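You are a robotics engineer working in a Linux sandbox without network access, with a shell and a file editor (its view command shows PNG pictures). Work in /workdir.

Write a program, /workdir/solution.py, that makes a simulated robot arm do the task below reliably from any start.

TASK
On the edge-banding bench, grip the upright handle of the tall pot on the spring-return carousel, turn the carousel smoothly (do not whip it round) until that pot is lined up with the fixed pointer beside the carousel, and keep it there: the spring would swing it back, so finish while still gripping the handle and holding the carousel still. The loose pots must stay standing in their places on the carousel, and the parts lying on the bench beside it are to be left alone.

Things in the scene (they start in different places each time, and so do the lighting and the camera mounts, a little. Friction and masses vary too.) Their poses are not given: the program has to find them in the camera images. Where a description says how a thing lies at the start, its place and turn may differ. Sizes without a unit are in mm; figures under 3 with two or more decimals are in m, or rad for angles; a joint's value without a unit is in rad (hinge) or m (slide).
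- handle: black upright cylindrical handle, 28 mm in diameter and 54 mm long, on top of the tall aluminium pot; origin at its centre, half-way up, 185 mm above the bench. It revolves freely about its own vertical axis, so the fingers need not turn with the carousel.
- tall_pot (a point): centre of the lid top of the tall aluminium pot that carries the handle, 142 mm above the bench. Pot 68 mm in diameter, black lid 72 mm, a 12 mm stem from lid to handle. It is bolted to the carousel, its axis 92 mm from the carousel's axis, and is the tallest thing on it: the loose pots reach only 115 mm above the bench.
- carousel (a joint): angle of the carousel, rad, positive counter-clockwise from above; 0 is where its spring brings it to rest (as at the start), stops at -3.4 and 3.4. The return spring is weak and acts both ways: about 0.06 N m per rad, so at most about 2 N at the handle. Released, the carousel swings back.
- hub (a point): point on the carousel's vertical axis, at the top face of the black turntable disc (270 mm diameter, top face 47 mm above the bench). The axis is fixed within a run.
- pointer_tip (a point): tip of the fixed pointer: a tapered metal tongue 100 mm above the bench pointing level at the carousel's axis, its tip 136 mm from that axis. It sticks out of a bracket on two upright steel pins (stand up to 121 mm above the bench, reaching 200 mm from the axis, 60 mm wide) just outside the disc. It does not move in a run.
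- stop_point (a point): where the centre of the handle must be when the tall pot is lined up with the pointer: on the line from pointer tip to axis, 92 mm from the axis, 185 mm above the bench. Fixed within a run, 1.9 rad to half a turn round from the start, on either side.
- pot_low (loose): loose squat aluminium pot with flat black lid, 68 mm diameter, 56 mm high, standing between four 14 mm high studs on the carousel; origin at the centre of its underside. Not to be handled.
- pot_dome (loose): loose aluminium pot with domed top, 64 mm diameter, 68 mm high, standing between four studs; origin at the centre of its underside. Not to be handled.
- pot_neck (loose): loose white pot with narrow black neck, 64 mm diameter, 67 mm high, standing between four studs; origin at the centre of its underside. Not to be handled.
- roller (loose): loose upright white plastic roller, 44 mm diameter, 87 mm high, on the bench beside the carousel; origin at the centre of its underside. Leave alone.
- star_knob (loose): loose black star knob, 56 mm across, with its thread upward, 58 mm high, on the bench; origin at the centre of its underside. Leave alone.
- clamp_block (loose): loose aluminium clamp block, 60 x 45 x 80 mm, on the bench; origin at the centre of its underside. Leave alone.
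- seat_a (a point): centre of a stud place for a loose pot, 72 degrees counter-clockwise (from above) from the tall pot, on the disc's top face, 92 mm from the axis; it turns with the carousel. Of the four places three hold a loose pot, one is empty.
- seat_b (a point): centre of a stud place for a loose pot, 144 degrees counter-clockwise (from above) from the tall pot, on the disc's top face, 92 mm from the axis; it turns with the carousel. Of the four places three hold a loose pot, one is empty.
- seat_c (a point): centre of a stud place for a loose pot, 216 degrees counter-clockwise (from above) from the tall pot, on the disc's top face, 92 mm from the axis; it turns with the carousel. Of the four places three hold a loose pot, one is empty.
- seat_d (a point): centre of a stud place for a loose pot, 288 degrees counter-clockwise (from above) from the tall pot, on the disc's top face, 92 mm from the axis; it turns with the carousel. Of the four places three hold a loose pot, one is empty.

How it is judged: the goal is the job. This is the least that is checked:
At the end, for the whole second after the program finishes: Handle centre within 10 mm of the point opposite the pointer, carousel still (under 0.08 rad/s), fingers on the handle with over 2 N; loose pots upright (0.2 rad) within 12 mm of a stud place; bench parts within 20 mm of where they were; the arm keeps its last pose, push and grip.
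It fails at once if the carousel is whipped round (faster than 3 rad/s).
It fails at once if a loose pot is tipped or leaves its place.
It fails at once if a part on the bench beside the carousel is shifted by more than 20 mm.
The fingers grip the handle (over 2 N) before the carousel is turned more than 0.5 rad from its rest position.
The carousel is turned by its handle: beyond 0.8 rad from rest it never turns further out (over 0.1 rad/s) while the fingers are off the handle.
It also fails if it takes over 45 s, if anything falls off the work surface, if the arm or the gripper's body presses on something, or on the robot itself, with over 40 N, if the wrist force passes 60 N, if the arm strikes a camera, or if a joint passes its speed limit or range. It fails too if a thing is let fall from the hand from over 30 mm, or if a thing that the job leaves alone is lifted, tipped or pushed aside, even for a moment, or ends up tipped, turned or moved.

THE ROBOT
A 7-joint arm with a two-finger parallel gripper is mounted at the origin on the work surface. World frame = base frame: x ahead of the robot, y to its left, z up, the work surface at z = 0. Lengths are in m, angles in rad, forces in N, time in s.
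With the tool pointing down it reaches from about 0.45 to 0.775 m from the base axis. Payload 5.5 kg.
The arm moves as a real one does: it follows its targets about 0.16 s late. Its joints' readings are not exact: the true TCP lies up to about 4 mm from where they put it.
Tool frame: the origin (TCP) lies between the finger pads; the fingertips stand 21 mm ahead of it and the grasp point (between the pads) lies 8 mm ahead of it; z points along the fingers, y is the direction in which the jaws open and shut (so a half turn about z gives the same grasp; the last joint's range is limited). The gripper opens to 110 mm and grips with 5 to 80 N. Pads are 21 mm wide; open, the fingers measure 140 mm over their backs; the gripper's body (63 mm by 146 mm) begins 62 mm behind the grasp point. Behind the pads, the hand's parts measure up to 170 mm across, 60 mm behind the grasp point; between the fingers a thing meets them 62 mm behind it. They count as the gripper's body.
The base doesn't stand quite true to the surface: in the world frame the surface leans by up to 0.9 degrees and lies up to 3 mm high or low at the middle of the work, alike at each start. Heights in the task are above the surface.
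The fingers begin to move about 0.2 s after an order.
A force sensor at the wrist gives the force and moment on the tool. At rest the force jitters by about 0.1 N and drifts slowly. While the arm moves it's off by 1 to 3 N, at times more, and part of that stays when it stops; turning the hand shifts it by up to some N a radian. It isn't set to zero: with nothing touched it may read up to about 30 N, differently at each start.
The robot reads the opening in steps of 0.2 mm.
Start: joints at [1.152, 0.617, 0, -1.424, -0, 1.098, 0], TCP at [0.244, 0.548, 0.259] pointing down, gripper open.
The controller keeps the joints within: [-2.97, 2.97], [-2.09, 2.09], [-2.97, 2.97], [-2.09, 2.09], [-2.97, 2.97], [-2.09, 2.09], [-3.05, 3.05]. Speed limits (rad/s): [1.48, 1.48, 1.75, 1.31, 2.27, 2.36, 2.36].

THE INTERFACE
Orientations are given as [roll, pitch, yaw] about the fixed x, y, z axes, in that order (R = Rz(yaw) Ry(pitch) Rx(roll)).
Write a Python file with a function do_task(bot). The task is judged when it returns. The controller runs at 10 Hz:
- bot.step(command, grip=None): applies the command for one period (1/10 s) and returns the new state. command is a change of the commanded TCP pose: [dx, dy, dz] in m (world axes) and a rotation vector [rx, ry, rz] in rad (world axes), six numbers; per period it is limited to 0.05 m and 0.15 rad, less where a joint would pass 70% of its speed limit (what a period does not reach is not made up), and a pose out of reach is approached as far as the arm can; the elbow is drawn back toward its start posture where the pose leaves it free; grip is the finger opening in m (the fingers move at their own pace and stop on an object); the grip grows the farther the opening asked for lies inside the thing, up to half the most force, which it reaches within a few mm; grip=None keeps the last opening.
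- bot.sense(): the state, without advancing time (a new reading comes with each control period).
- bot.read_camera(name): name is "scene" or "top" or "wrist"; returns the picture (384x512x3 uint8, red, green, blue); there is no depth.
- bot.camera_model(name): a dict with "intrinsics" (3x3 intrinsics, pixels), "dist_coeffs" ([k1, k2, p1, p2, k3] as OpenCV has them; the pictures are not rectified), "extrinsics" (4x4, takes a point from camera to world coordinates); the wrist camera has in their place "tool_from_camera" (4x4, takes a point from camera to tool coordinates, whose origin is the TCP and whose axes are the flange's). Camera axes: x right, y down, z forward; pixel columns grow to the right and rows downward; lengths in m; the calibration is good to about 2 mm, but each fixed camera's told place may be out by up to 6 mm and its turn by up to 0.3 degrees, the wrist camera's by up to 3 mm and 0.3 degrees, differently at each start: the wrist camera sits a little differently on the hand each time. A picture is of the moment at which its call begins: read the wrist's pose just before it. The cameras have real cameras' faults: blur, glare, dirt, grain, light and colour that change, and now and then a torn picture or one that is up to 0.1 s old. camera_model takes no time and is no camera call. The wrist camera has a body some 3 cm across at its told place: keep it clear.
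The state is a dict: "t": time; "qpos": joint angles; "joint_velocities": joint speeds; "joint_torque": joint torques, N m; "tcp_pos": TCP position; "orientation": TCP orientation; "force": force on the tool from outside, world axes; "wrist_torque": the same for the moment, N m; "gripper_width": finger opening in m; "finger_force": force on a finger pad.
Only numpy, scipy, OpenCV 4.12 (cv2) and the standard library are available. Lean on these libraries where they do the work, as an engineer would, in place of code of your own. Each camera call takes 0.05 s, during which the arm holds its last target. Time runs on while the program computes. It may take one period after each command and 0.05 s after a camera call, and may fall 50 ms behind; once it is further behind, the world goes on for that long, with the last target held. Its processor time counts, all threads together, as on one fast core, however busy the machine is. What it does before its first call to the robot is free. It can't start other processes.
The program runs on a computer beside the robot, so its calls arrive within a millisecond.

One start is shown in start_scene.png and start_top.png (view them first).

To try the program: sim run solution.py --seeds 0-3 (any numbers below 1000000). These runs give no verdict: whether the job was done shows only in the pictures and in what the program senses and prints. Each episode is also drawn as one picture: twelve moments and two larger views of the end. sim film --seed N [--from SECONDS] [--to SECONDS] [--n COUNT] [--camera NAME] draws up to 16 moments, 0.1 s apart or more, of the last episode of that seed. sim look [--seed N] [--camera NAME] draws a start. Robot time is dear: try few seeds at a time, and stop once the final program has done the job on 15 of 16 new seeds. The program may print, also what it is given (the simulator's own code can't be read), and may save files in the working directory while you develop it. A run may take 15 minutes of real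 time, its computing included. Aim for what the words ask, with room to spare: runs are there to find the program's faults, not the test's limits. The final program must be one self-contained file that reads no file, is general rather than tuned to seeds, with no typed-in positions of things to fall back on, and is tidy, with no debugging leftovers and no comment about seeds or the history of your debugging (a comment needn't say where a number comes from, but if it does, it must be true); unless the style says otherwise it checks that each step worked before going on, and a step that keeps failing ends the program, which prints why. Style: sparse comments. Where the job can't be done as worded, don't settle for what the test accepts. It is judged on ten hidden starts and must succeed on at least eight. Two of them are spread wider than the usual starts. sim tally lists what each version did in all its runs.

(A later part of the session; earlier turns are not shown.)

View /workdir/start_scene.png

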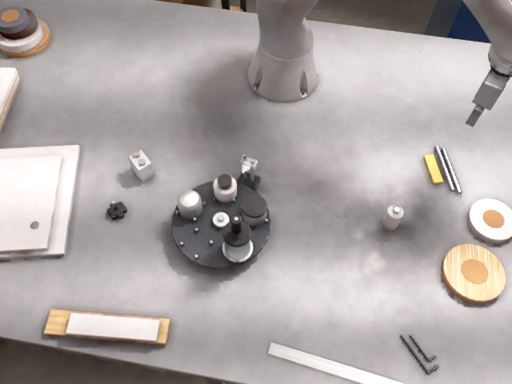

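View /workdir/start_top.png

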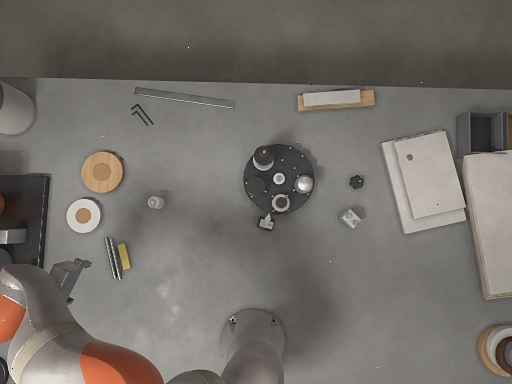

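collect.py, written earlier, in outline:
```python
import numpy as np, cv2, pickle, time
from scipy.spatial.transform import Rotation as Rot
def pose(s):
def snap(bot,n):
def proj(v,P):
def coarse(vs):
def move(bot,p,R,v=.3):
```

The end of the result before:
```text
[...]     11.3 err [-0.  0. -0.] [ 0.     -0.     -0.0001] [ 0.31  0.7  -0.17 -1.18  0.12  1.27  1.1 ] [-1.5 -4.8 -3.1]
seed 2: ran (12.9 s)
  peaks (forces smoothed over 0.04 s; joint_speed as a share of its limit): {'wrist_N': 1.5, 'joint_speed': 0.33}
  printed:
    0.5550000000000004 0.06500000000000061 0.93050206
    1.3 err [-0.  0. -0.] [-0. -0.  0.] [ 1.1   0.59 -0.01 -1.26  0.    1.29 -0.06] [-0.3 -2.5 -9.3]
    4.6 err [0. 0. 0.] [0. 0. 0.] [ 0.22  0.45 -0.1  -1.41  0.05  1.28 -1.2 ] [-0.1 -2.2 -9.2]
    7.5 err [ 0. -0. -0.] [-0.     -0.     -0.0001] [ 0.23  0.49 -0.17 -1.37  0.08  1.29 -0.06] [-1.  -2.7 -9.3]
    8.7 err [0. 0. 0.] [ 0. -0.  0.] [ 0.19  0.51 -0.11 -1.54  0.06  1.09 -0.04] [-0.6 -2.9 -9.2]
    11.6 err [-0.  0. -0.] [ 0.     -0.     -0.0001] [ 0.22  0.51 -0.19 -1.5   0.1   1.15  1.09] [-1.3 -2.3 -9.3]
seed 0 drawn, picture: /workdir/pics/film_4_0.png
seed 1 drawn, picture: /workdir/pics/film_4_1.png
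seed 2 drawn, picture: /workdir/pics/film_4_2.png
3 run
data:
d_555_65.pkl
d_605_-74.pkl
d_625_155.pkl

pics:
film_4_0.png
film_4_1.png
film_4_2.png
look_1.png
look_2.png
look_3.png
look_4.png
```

```bash
cd /workdir; cat > mont.py <<'E'
import pickle,glob,cv2,numpy as np
for i,f in enumerate(sorted(glob.glob('data/d_*.pkl'))):
    vs=pickle.load(open(f,'rb'))
    im=[cv2.resize(v['img'][...,::-1],None,fx=1.6,fy=1.6,interpolation=cv2.INTER_CUBIC) for v in vs[2:]]
    cv2.imwrite(f'm{i}.png',np.vstack([np.hstack(im[:2]),np.hstack(im[2:])]))
E
python3 mont.py
```

View /workdir/m0.png

View /workdir/m1.png

View /workdir/m2.png

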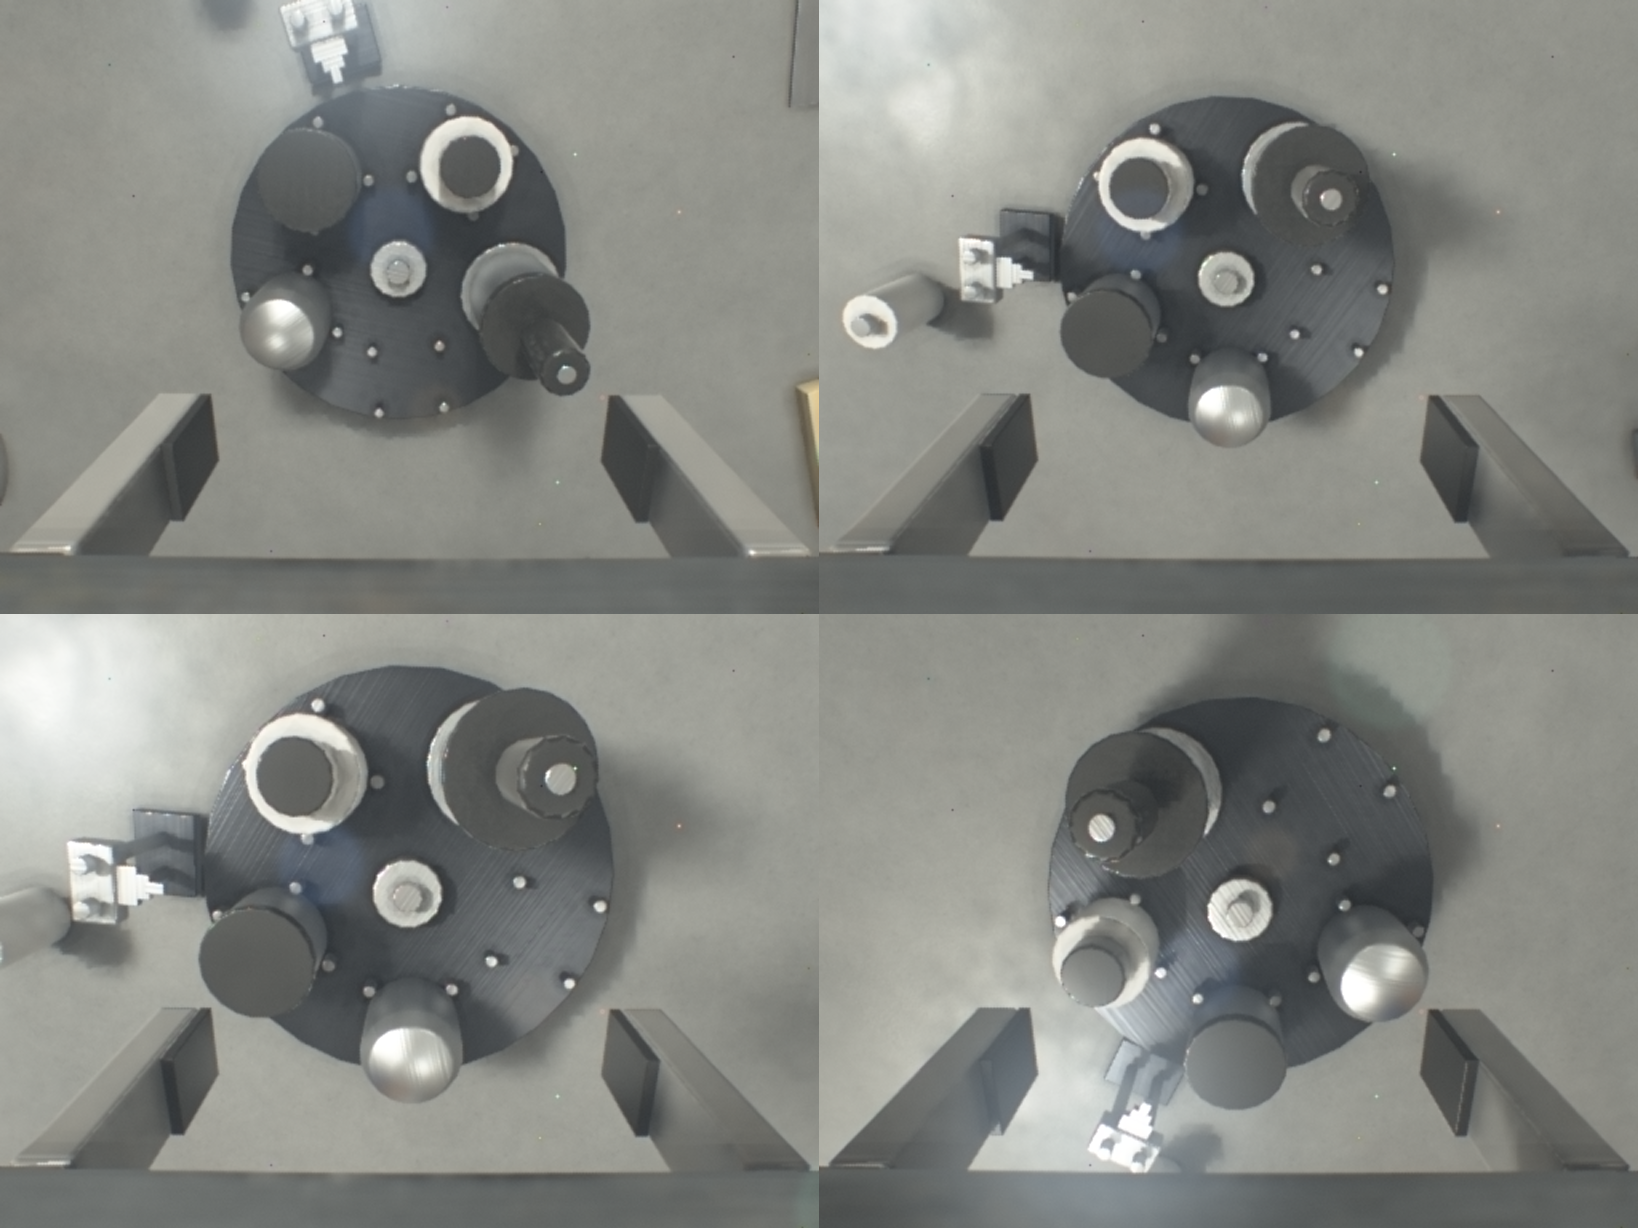

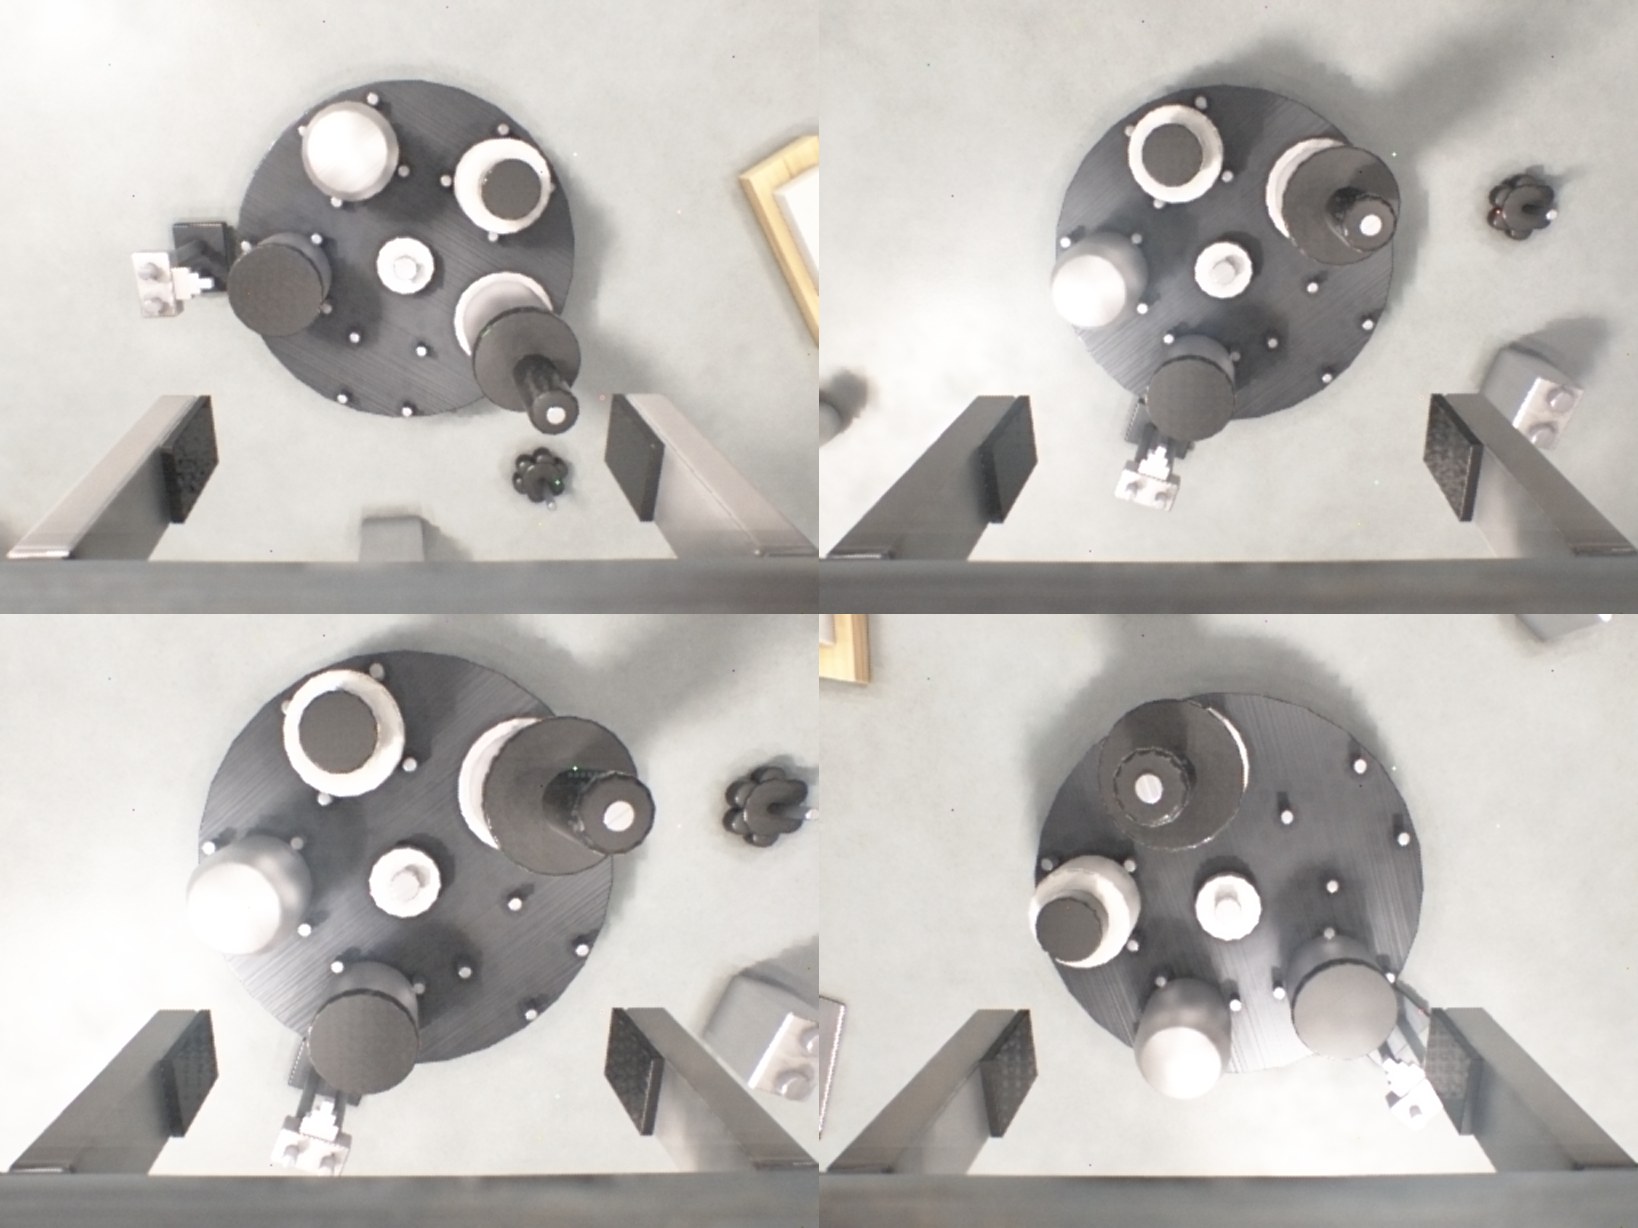

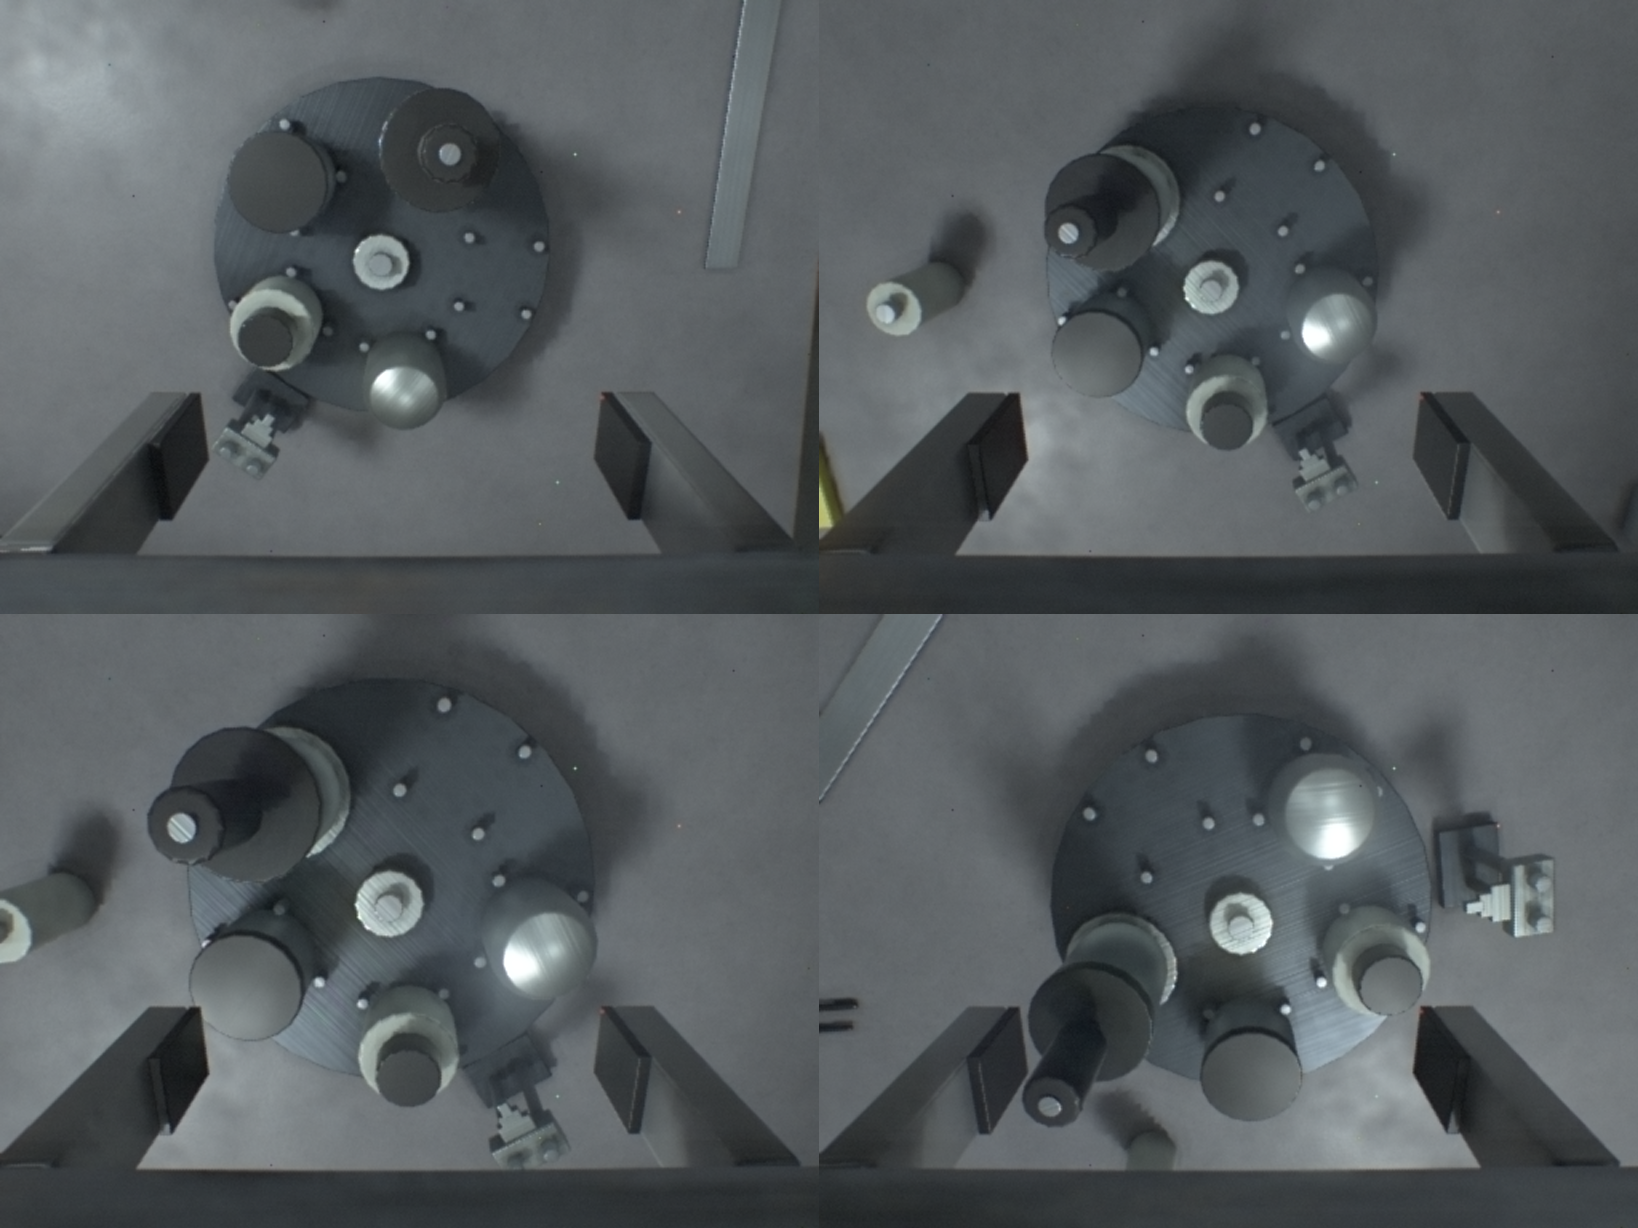

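```bash
cd /workdir; cat > geo.py <<'E'
import pickle,glob,cv2,numpy as np
from collect import proj
from scipy.optimize import least_squares
np.set_printoptions(precision=4,suppress=True,linewidth=150)
F=sorted(glob.glob('data/d_*.pkl'))
# rough clicks in the montage: hub collar, cap, bracket centre
C=[dict(hub=[(398,268),(1226,278),(407,893),(1240,909)],cap=[(567,374),(1331,199),(560,778),(1101,827)],br=[(318,20),(977,269),(90,881),(1124,1148)]),
dict(hub=[(405,265),(1223,269),(404,881),(1228,906)],cap=[(555,414),(1370,224),(619,816),(1148,788)],br=[(154,285),(1147,490),(311,1150),(1415,1108)]),
dict(hub=[(381,262),(1211,286),(390,903),(1241,923)],cap=[(450,153),(1068,233),(181,828),(1049,1106)],br=[(245,455),(1326,492),(530,1150),(1533,896)])]
out=[]
for f,c in zip(F,C):
    vs=pickle.load(open(f,'rb'))[2:]
    uv={k:(np.array(p)-[(0,0),(819,0),(0,614),(819,614)]+.5)/1.6-.5 for k,p in c.items()}
    def res(x):
        r=[]
        for i,v in enumerate(vs):
            w=dict(v);T=v['T'].copy();T[:3,3]+=T[:3,:2]@x[9:11];w['T']=T
            for j,k in enumerate(uv): r+=list((proj(w,x[3*j:3*j+3])-uv[k][i])*(.3 if k=='br' else 1))
        return np.array(r)
    s=least_squares(res,np.r_[.6,0,.05,.6,0,.2,.6,0,.1,0,0]);x=s.x
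    print(x,np.linalg.norm(x[3:5]-x[:2]),np.linalg.norm(x[6:8]-x[:2]),s.fun.std())
    a=np.arctan2(*(x[6:8]-x[:2])[::-1]);e=np.array([np.cos(a),np.sin(a),0]);t=np.array([-e[1],e[0],0])
    row=[]
    for v in vs:
        T=v['T'];T[:3,3]+=T[:3,:2]@x[9:11]
        R,S=np.meshgrid(np.arange(.11,.21,.00025),np.arange(.05,-.05,-.00025))
        P=np.r_[x[:2],.1]+R[...,None]*e+S[...,None]*t
        u=proj(v,P).astype('f4');im=cv2.remap(v['img'][...,::-1].copy(),u[...,0],u[...,1],cv2.INTER_CUBIC)
        im[::40,::4]=(0,0,255);im[::4,::40]=(0,0,255);row.append(im)
    out.append(np.hstack(row))
cv2.imwrite('g.png',np.vstack(out))
E
python3 geo.py
```

View /workdir/g.png

```text
[ 0.5459  0.0657  0.0572  0.6292  0.0249  0.213   0.5436  0.2402  0.1038  0.0004 -0.0009] 0.09276595921261596 0.17446129440117716 0.27068629553860946
[ 0.6038 -0.0722  0.0687  0.6518 -0.148   0.2212  0.4612  0.0048  0.1266  0.0009  0.0017] 0.08968677593675792 0.16205513064249305 0.529085794143073
[ 0.6067  0.161   0.0496  0.6585  0.242   0.2059  0.4817  0.0349  0.0996  0.0032 -0.0023] 0.09617792270648083 0.1774779221070066 0.28637538838502746
```

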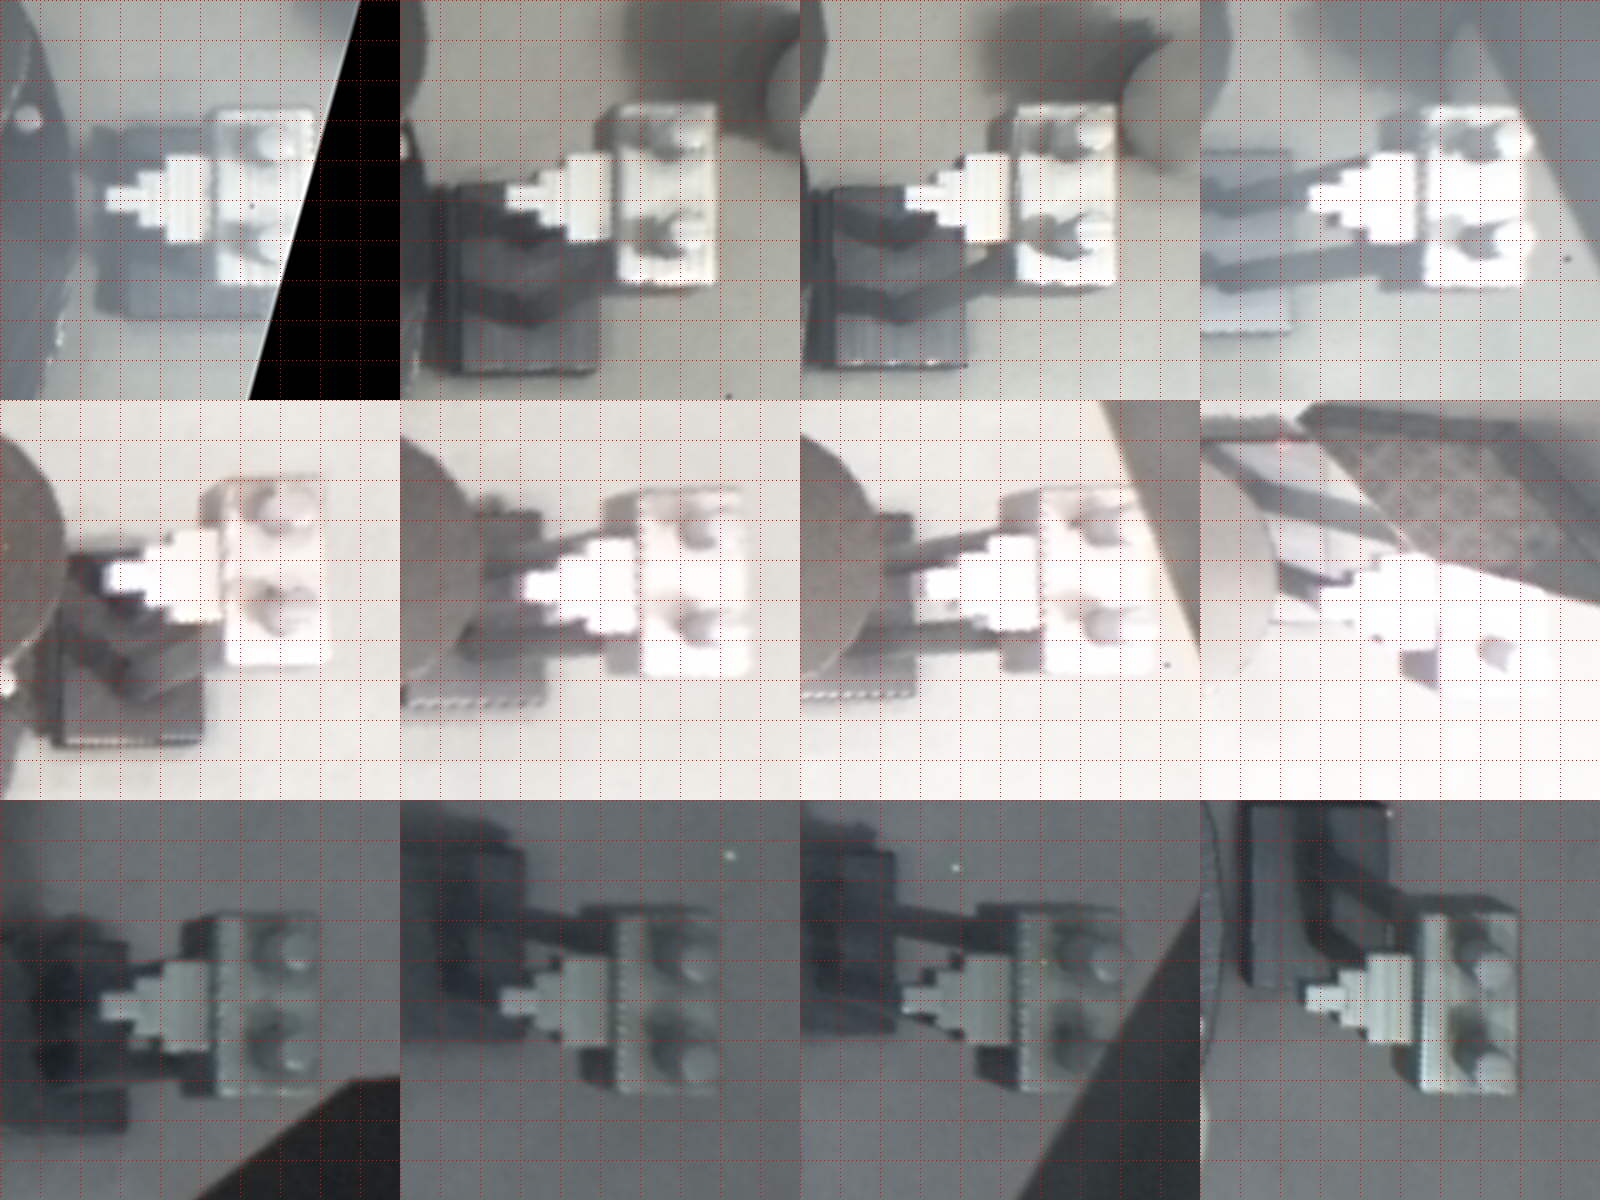

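```bash
cd /workdir; cat > solution.py <<'E'
"""Turn the spring-return carousel by its handle until the tall pot faces the pointer."""
from dataclasses import dataclass

import cv2
import numpy as np
from scipy.ndimage import map_coordinates, maximum_filter1d
from scipy.optimize import least_squares
from scipy.spatial.transform import Rotation

# Fixture dimensions: radii, and heights above the bench.
DISC_R, DISC_Z = 0.135, 0.047
COLLAR_R, COLLAR_Z = 0.022, 0.057
CAP_R, CAP_Z = 0.0055, 0.214
ORBIT_R, HANDLE_Z, HANDLE_D = 0.092, 0.185, 0.028
TONGUE_Z, BRACKET_Z = 0.102, 0.108
TONGUE_STEPS = [(0.136, 0.144, 0.003), (0.144, 0.151, 0.007), (0.151, 0.161, 0.011)]
BRACKET = (0.162, 0.186, 0.022)

# Part of the wrist picture that the open hand covers, in pixels.
HAND_OUTLINE = np.array([(0, 315), (85, 235), (145, 235), (145, 335), (362, 335),
                         (362, 235), (425, 235), (511, 315), (511, 383), (0, 383)])


class Failure(Exception):
    pass


def wrap(angle):
    return (angle + np.pi) % (2 * np.pi) - np.pi


def radial(angle):
    return np.stack([np.cos(angle), np.sin(angle), np.zeros_like(angle)], axis=-1)


def transform(rotation, position):
    matrix = np.eye(4)
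    matrix[:3, :3], matrix[:3, 3] = rotation.as_matrix(), position
    return matrix


# ---------------------------------------------------------------- perception

@dataclass
class View:
    shade: np.ndarray  # log brightness; NaN where the hand hides the scene
    intrinsics: np.ndarray
    distortion: np.ndarray
    pose: np.ndarray

    def project(self, points, mount_error=np.zeros(6)):
        pose = self.pose @ transform(Rotation.from_rotvec(mount_error[3:]), mount_error[:3])
        local = (points.reshape(-1, 3) - pose[:3, 3]) @ pose[:3, :3]
        pixels, _ = cv2.projectPoints(local, np.zeros(3), np.zeros(3), self.intrinsics, self.distortion)
        return pixels.reshape(points.shape[:-1] + (2,))

    def sample(self, pixels):
        return map_coordinates(self.shade, [pixels[..., 1], pixels[..., 0]], order=1, cval=np.nan)


def make_view(picture, model, pose, on_wrist):
    shade = np.log(cv2.GaussianBlur(picture.mean(axis=2), (0, 0), 0.6) + 15)
    if on_wrist:
        shade[cv2.fillPoly(np.zeros(shade.shape, np.uint8), [HAND_OUTLINE], 1) > 0] = np.nan
    return View(shade, model["intrinsics"], model["dist_coeffs"], pose)


def take_view(bot, name):
    model = bot.camera_model(name)
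    if name == "wrist":
        pose = transform(*tool_pose(bot.sense())) @ model["tool_from_camera"]
    else:
        pose = model["extrinsics"]
    # The median of three frames rejects a torn one.
    picture = np.median([bot.read_camera(name) for _ in range(3)], axis=0)
    return make_view(picture, model, pose, name == "wrist")


@dataclass
class Fixture:
    foot: np.ndarray  # where the carousel's axis meets the bench
    lean: np.ndarray
    handle_angle: float
    pointer_angle: float
    mount_error: np.ndarray

    @classmethod
    def from_vector(cls, x):
        return cls(x[:3], x[3:5], x[5], x[6], x[7:])

    def vector(self):
        return np.r_[self.foot, self.lean, self.handle_angle, self.pointer_angle, self.mount_error]

    def to_world(self, points, angle=0.0):
        turn = Rotation.from_rotvec([*self.lean, 0]) * Rotation.from_rotvec([0, 0, angle])
        return points @ turn.as_matrix().T + self.foot

    def handle_centre(self, angle):
        return self.to_world(np.array([ORBIT_R, 0, HANDLE_Z]), angle)

    def place(self, part, points):
        angle = {"cap": self.handle_angle, "pointer": self.pointer_angle}.get(part, 0.0)
        return self.to_world(points, angle)


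def circle_outline(centre, radius, count):
    normals = radial(np.linspace(0, 2 * np.pi, count, endpoint=False))
    return np.array(centre) + radius * normals, normals


def pointer_outline():
    points, normals = [], []
    inner = 0.0
    for (near, far, half), z in [(step, TONGUE_Z) for step in TONGUE_STEPS] + [(BRACKET, BRACKET_Z)]:
        for side in (-1, 1):
            for x in np.arange(near + 0.002, far - 0.001, 0.002):
                points.append((x, side * half, z))
                normals.append((0, side, 0))
            for y in np.arange(inner + 0.001, half - 0.0005, 0.002):
                points.append((near, side * y, z))
                normals.append((-1, 0, 0))
        inner = half
    for y in np.linspace(-0.9, 0.9, 12) * BRACKET[2]:
        points.append((BRACKET[1], y, BRACKET_Z))
        normals.append((1, 0, 0))
    return np.array(points), np.array(normals, float)


def fixture_outlines():
    """Edge points of each part, with normals that point to the darker side."""
    rim, outward = circle_outline((0, 0, DISC_Z), DISC_R, 120)
    return {"rim": (rim, -outward),
            "collar": circle_outline((0, 0, COLLAR_Z), COLLAR_R, 32),
            "cap": circle_outline((ORBIT_R, 0, CAP_Z), CAP_R, 20),
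            "pointer": pointer_outline()}


def plane_grid(centre, half_size, pitch):
    ticks = np.arange(-round(half_size / pitch), round(half_size / pitch) + 1) * pitch
    return np.stack(np.meshgrid(centre[0] + ticks, centre[1] + ticks, indexing="ij"), axis=-1)


def circle_scores(view, grid, z, radius, mount_error=np.zeros(6)):
    """For each grid point, how well a bright circle is centred there: 1 bright, -1 dark."""
    pitch = grid[1, 0, 0] - grid[0, 0, 0]
    image = view.sample(view.project(np.dstack([grid, np.full(grid.shape[:2], z)]), mount_error))
    gradient = np.nan_to_num(np.array(np.gradient(image)))
    gradient /= np.hypot(*gradient) + 0.05
    offsets = plane_grid((0, 0), radius + 2 * pitch, pitch)
    distance = np.linalg.norm(offsets, axis=-1)
    ring = np.clip(1 - abs(distance - radius) / pitch, 0, None)
    ring /= ring.sum() * np.maximum(distance, pitch)
    return -sum(cv2.filter2D(gradient[i], -1, ring * offsets[..., i], borderType=cv2.BORDER_CONSTANT)
                for i in range(2))


def grid_peak(grid, scores):
    index = np.unravel_index(scores.argmax(), scores.shape)
    return grid[index], scores[index]


def find_disc(views):
    """Rough place of the carousel within the arm's reach, from the fixed cameras."""
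    grid = plane_grid((0.55, 0.0), 0.65, 0.005)
    scores = -np.mean([circle_scores(view, grid, DISC_Z, DISC_R) for view in views], axis=0)
    reach = np.linalg.norm(grid, axis=-1)
    scores[(reach < 0.4) | (reach > 0.8)] = 0
    centre, score = grid_peak(grid, scores)
    if score < 0.2:
        raise Failure(f"the carousel is not visible to the fixed cameras (score {score:.2f})")
    return centre


def find_hub(view, guess):
    grid = plane_grid(guess, DISC_R + 0.045, 0.002)
    scores = circle_scores(view, grid, COLLAR_Z, COLLAR_R) - circle_scores(view, grid, DISC_Z, DISC_R)
    return grid_peak(grid, scores)[0]


def clear_peak(angles, scores, what):
    best = scores.argmax()
    rival = scores[abs(wrap(angles - angles[best])) > 0.35].max()
    print(what, scores[best].round(2), rival.round(2))
    if scores[best] < 1.25 * max(rival, 0.1):
        raise Failure(f"the {what} does not stand out (score {scores[best]:.2f}, next best {rival:.2f})")
    return angles[best]


def find_handle_angle(views, hubs):
    angles = np.arange(0, 2 * np.pi, 0.01)
    pitch, half_size = 0.0012, ORBIT_R + 0.025
    total = np.zeros_like(angles)
    for view, hub in zip(views, hubs):
        grid = plane_grid(hub, half_size, pitch)
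        scores = circle_scores(view, grid, CAP_Z, CAP_R)
        scores = cv2.dilate(scores, cv2.getStructuringElement(cv2.MORPH_ELLIPSE, (9, 9))) + 0.2 * scores
        cells = (hub + ORBIT_R * radial(angles)[:, :2] - grid[0, 0]) / pitch
        total += np.clip(map_coordinates(scores, cells.T, order=1), 0, None) ** 2
    return clear_peak(angles, total / len(views), "handle")


def find_pointer_angle(views, hubs):
    angles = np.arange(0, 2 * np.pi, 0.008)
    points, normals = pointer_outline()
    turns = Rotation.from_rotvec(np.outer(angles, (0, 0, 1))).as_matrix().transpose(0, 2, 1)
    total = np.zeros_like(angles)
    for view, hub in zip(views, hubs):
        inside, outside = (view.sample(view.project((points + shift * normals) @ turns + [*hub, 0]))
                           for shift in (-0.0018, 0.0018))
        contrast = np.nan_to_num(inside - outside)
        scores = np.mean(contrast / (abs(contrast) + 0.06), axis=1)
        total += maximum_filter1d(scores, 3, mode="wrap")
    return clear_peak(angles, total / len(views), "pointer")


def match_edges(view, fixture, part, outline, reach):
    """The strongest light-to-dark step near each outline point: points, pixels, image normals."""
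    points, normals = outline
    shifts = np.linspace(-reach, reach, 25)
    lines = fixture.place(part, points[:, None] + shifts[:, None] * normals[:, None])
    pixels = view.project(lines, fixture.mount_error)
    drop = -np.gradient(np.exp(view.sample(pixels) / 2), shifts, axis=1)
    seen = np.isfinite(drop).all(axis=1)
    drop = np.nan_to_num(drop)
    best, strength = drop.argmax(axis=1), drop.max(axis=1)
    found = seen & (strength > 80) & (best > 0) & (best < len(shifts) - 1)
    near_peak = abs(np.arange(len(shifts)) - best[:, None]) <= 4
    weights = (np.clip(drop - 0.6 * strength[:, None], 0, None) * near_peak)[found]
    edges = np.einsum("ij,ijk->ik", weights, pixels[found]) / weights.sum(axis=1, keepdims=True)
    ahead = fixture.place(part, points + 0.001 * np.cross(normals, (0, 0, 1)))
    along = (view.project(ahead, fixture.mount_error) - pixels[:, len(shifts) // 2])[found]
    across = along[:, ::-1] * (1, -1) / np.linalg.norm(along, axis=1, keepdims=True)
    return points[found], edges, across


def edge_errors(view, fixture, part, match):
    points, edges, across = match
    if not len(points):
        return np.zeros(0)
    return np.sum((view.project(fixture.place(part, points), fixture.mount_error) - edges) * across, axis=1)


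def fit_fixture(views, guess):
    """Fit the fixture and the wrist camera's mounting error to the edges in all the views."""
    hubs = [find_hub(view, guess) for view in views]
    if np.ptp(hubs, axis=0).max() > 0.02:
        raise Failure("the views disagree on where the hub is")
    fixture = Fixture(np.r_[np.mean(hubs, axis=0), 0], np.zeros(2), find_handle_angle(views, hubs),
                      find_pointer_angle(views, hubs), np.zeros(6))
    prior = fixture.vector()
    spread = np.r_[0.05, 0.05, 0.003, 0.01, 0.01, 1, 1, [0.002] * 3, [0.004] * 3]
    outlines = fixture_outlines()
    for parts, reach in [(("rim", "collar"), 0.008), (("rim", "collar", "cap"), 0.005),
                         (outlines, 0.003), (outlines, 0.002)]:
        matches = [(view, part, match_edges(view, fixture, part, outlines[part], reach))
                   for view in views for part in parts]

        def residuals(x):
            trial = Fixture.from_vector(x)
            return np.concatenate([edge_errors(view, trial, part, match) for view, part, match in matches]
                                  + [(x - prior) / spread])

        fit = least_squares(residuals, fixture.vector(), x_scale=spread, loss="soft_l1", f_scale=0.5,
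                            ftol=1e-3, max_nfev=12)
        fixture = Fixture.from_vector(fit.x)
    for part, (points, _) in outlines.items():
        agreeing = sum(np.sum(abs(edge_errors(view, fixture, part, match)) < 1)
                       for view, name, match in matches if name == part)
        share = agreeing / (len(points) * len(views))
        print(part, round(share,2), end=' ')
        if share < 0.25:
            raise Failure(f"the {part} does not fit the pictures ({share:.0%} of its outline found)")
    return fixture
E
cat > off.py <<'E'
import pickle,glob,cv2,numpy as np,time,sys
import solution as S
np.set_printoptions(precision=4,suppress=True,linewidth=170)
def load(f):
    vs=pickle.load(open(f,'rb'))
    return vs,[S.make_view(v['img'].astype(float),dict(intrinsics=v['K'],dist_coeffs=v['D']),v['T'],v['name']=='wrist') for v in vs]
if __name__=='__main__':
  rows=[]
  for f in sorted(glob.glob('data/d_*.pkl')):
    vs,V=load(f);t=time.process_time()
    c=S.find_disc(V[:2]);t1=time.process_time();fx=S.fit_fixture(V[2:],c)
    print('\n',c,fx.vector(),t1-t,time.process_time()-t1)
    row=[]
    for v,w in zip(vs[2:],V[2:]):
        im=cv2.resize(v['img'][...,::-1],None,fx=2,fy=2,interpolation=cv2.INTER_CUBIC)
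        for p,(P,N) in S.fixture_outlines().items():
            for u in w.project(fx.place(p,P),fx.mount_error): cv2.circle(im,tuple(np.round(u*2+.5).astype(int)),1,(0,0,255),-1)
        row.append(im[:690,100:900])
    rows.append(np.hstack([row[0],row[3]]))
  cv2.imwrite('g.png',np.vstack(rows))
E
python3 off.py
```

View /workdir/g.png

```text
handle 0.84 0.14
pointer 0.7 0.14
rim 0.58 collar 0.9 cap 0.56 pointer 0.73 
 [0.555 0.065] [ 0.5455  0.0653 -0.0018 -0.0127  0.0109  5.8039  1.5984 -0.0005 -0.0017 -0.0013 -0.      0.0022 -0.0089] 0.10621903099999996 1.609298903
handle 0.87 0.1
pointer 0.46 0.2
rim 0.72 collar 0.84 cap 0.66 pointer 0.55 
 [ 0.605 -0.075] [ 0.6033 -0.0726 -0.0004 -0.002   0.0039  5.2892  2.6672 -0.0015 -0.0014 -0.0005 -0.0001  0.0068 -0.01  ] 0.08159870800000002 1.1047108090000002
handle 0.58 0.14
pointer 0.49 0.11
rim 0.51 collar 0.86 cap 0.52 pointer 0.66 
 [0.63  0.155] [ 0.6059  0.1601 -0.0025 -0.0167  0.0023  0.9945  3.9487  0.0025  0.     -0.0007  0.0021  0.0029 -0.0132] 0.09527769399999997 1.4265165590000004
```

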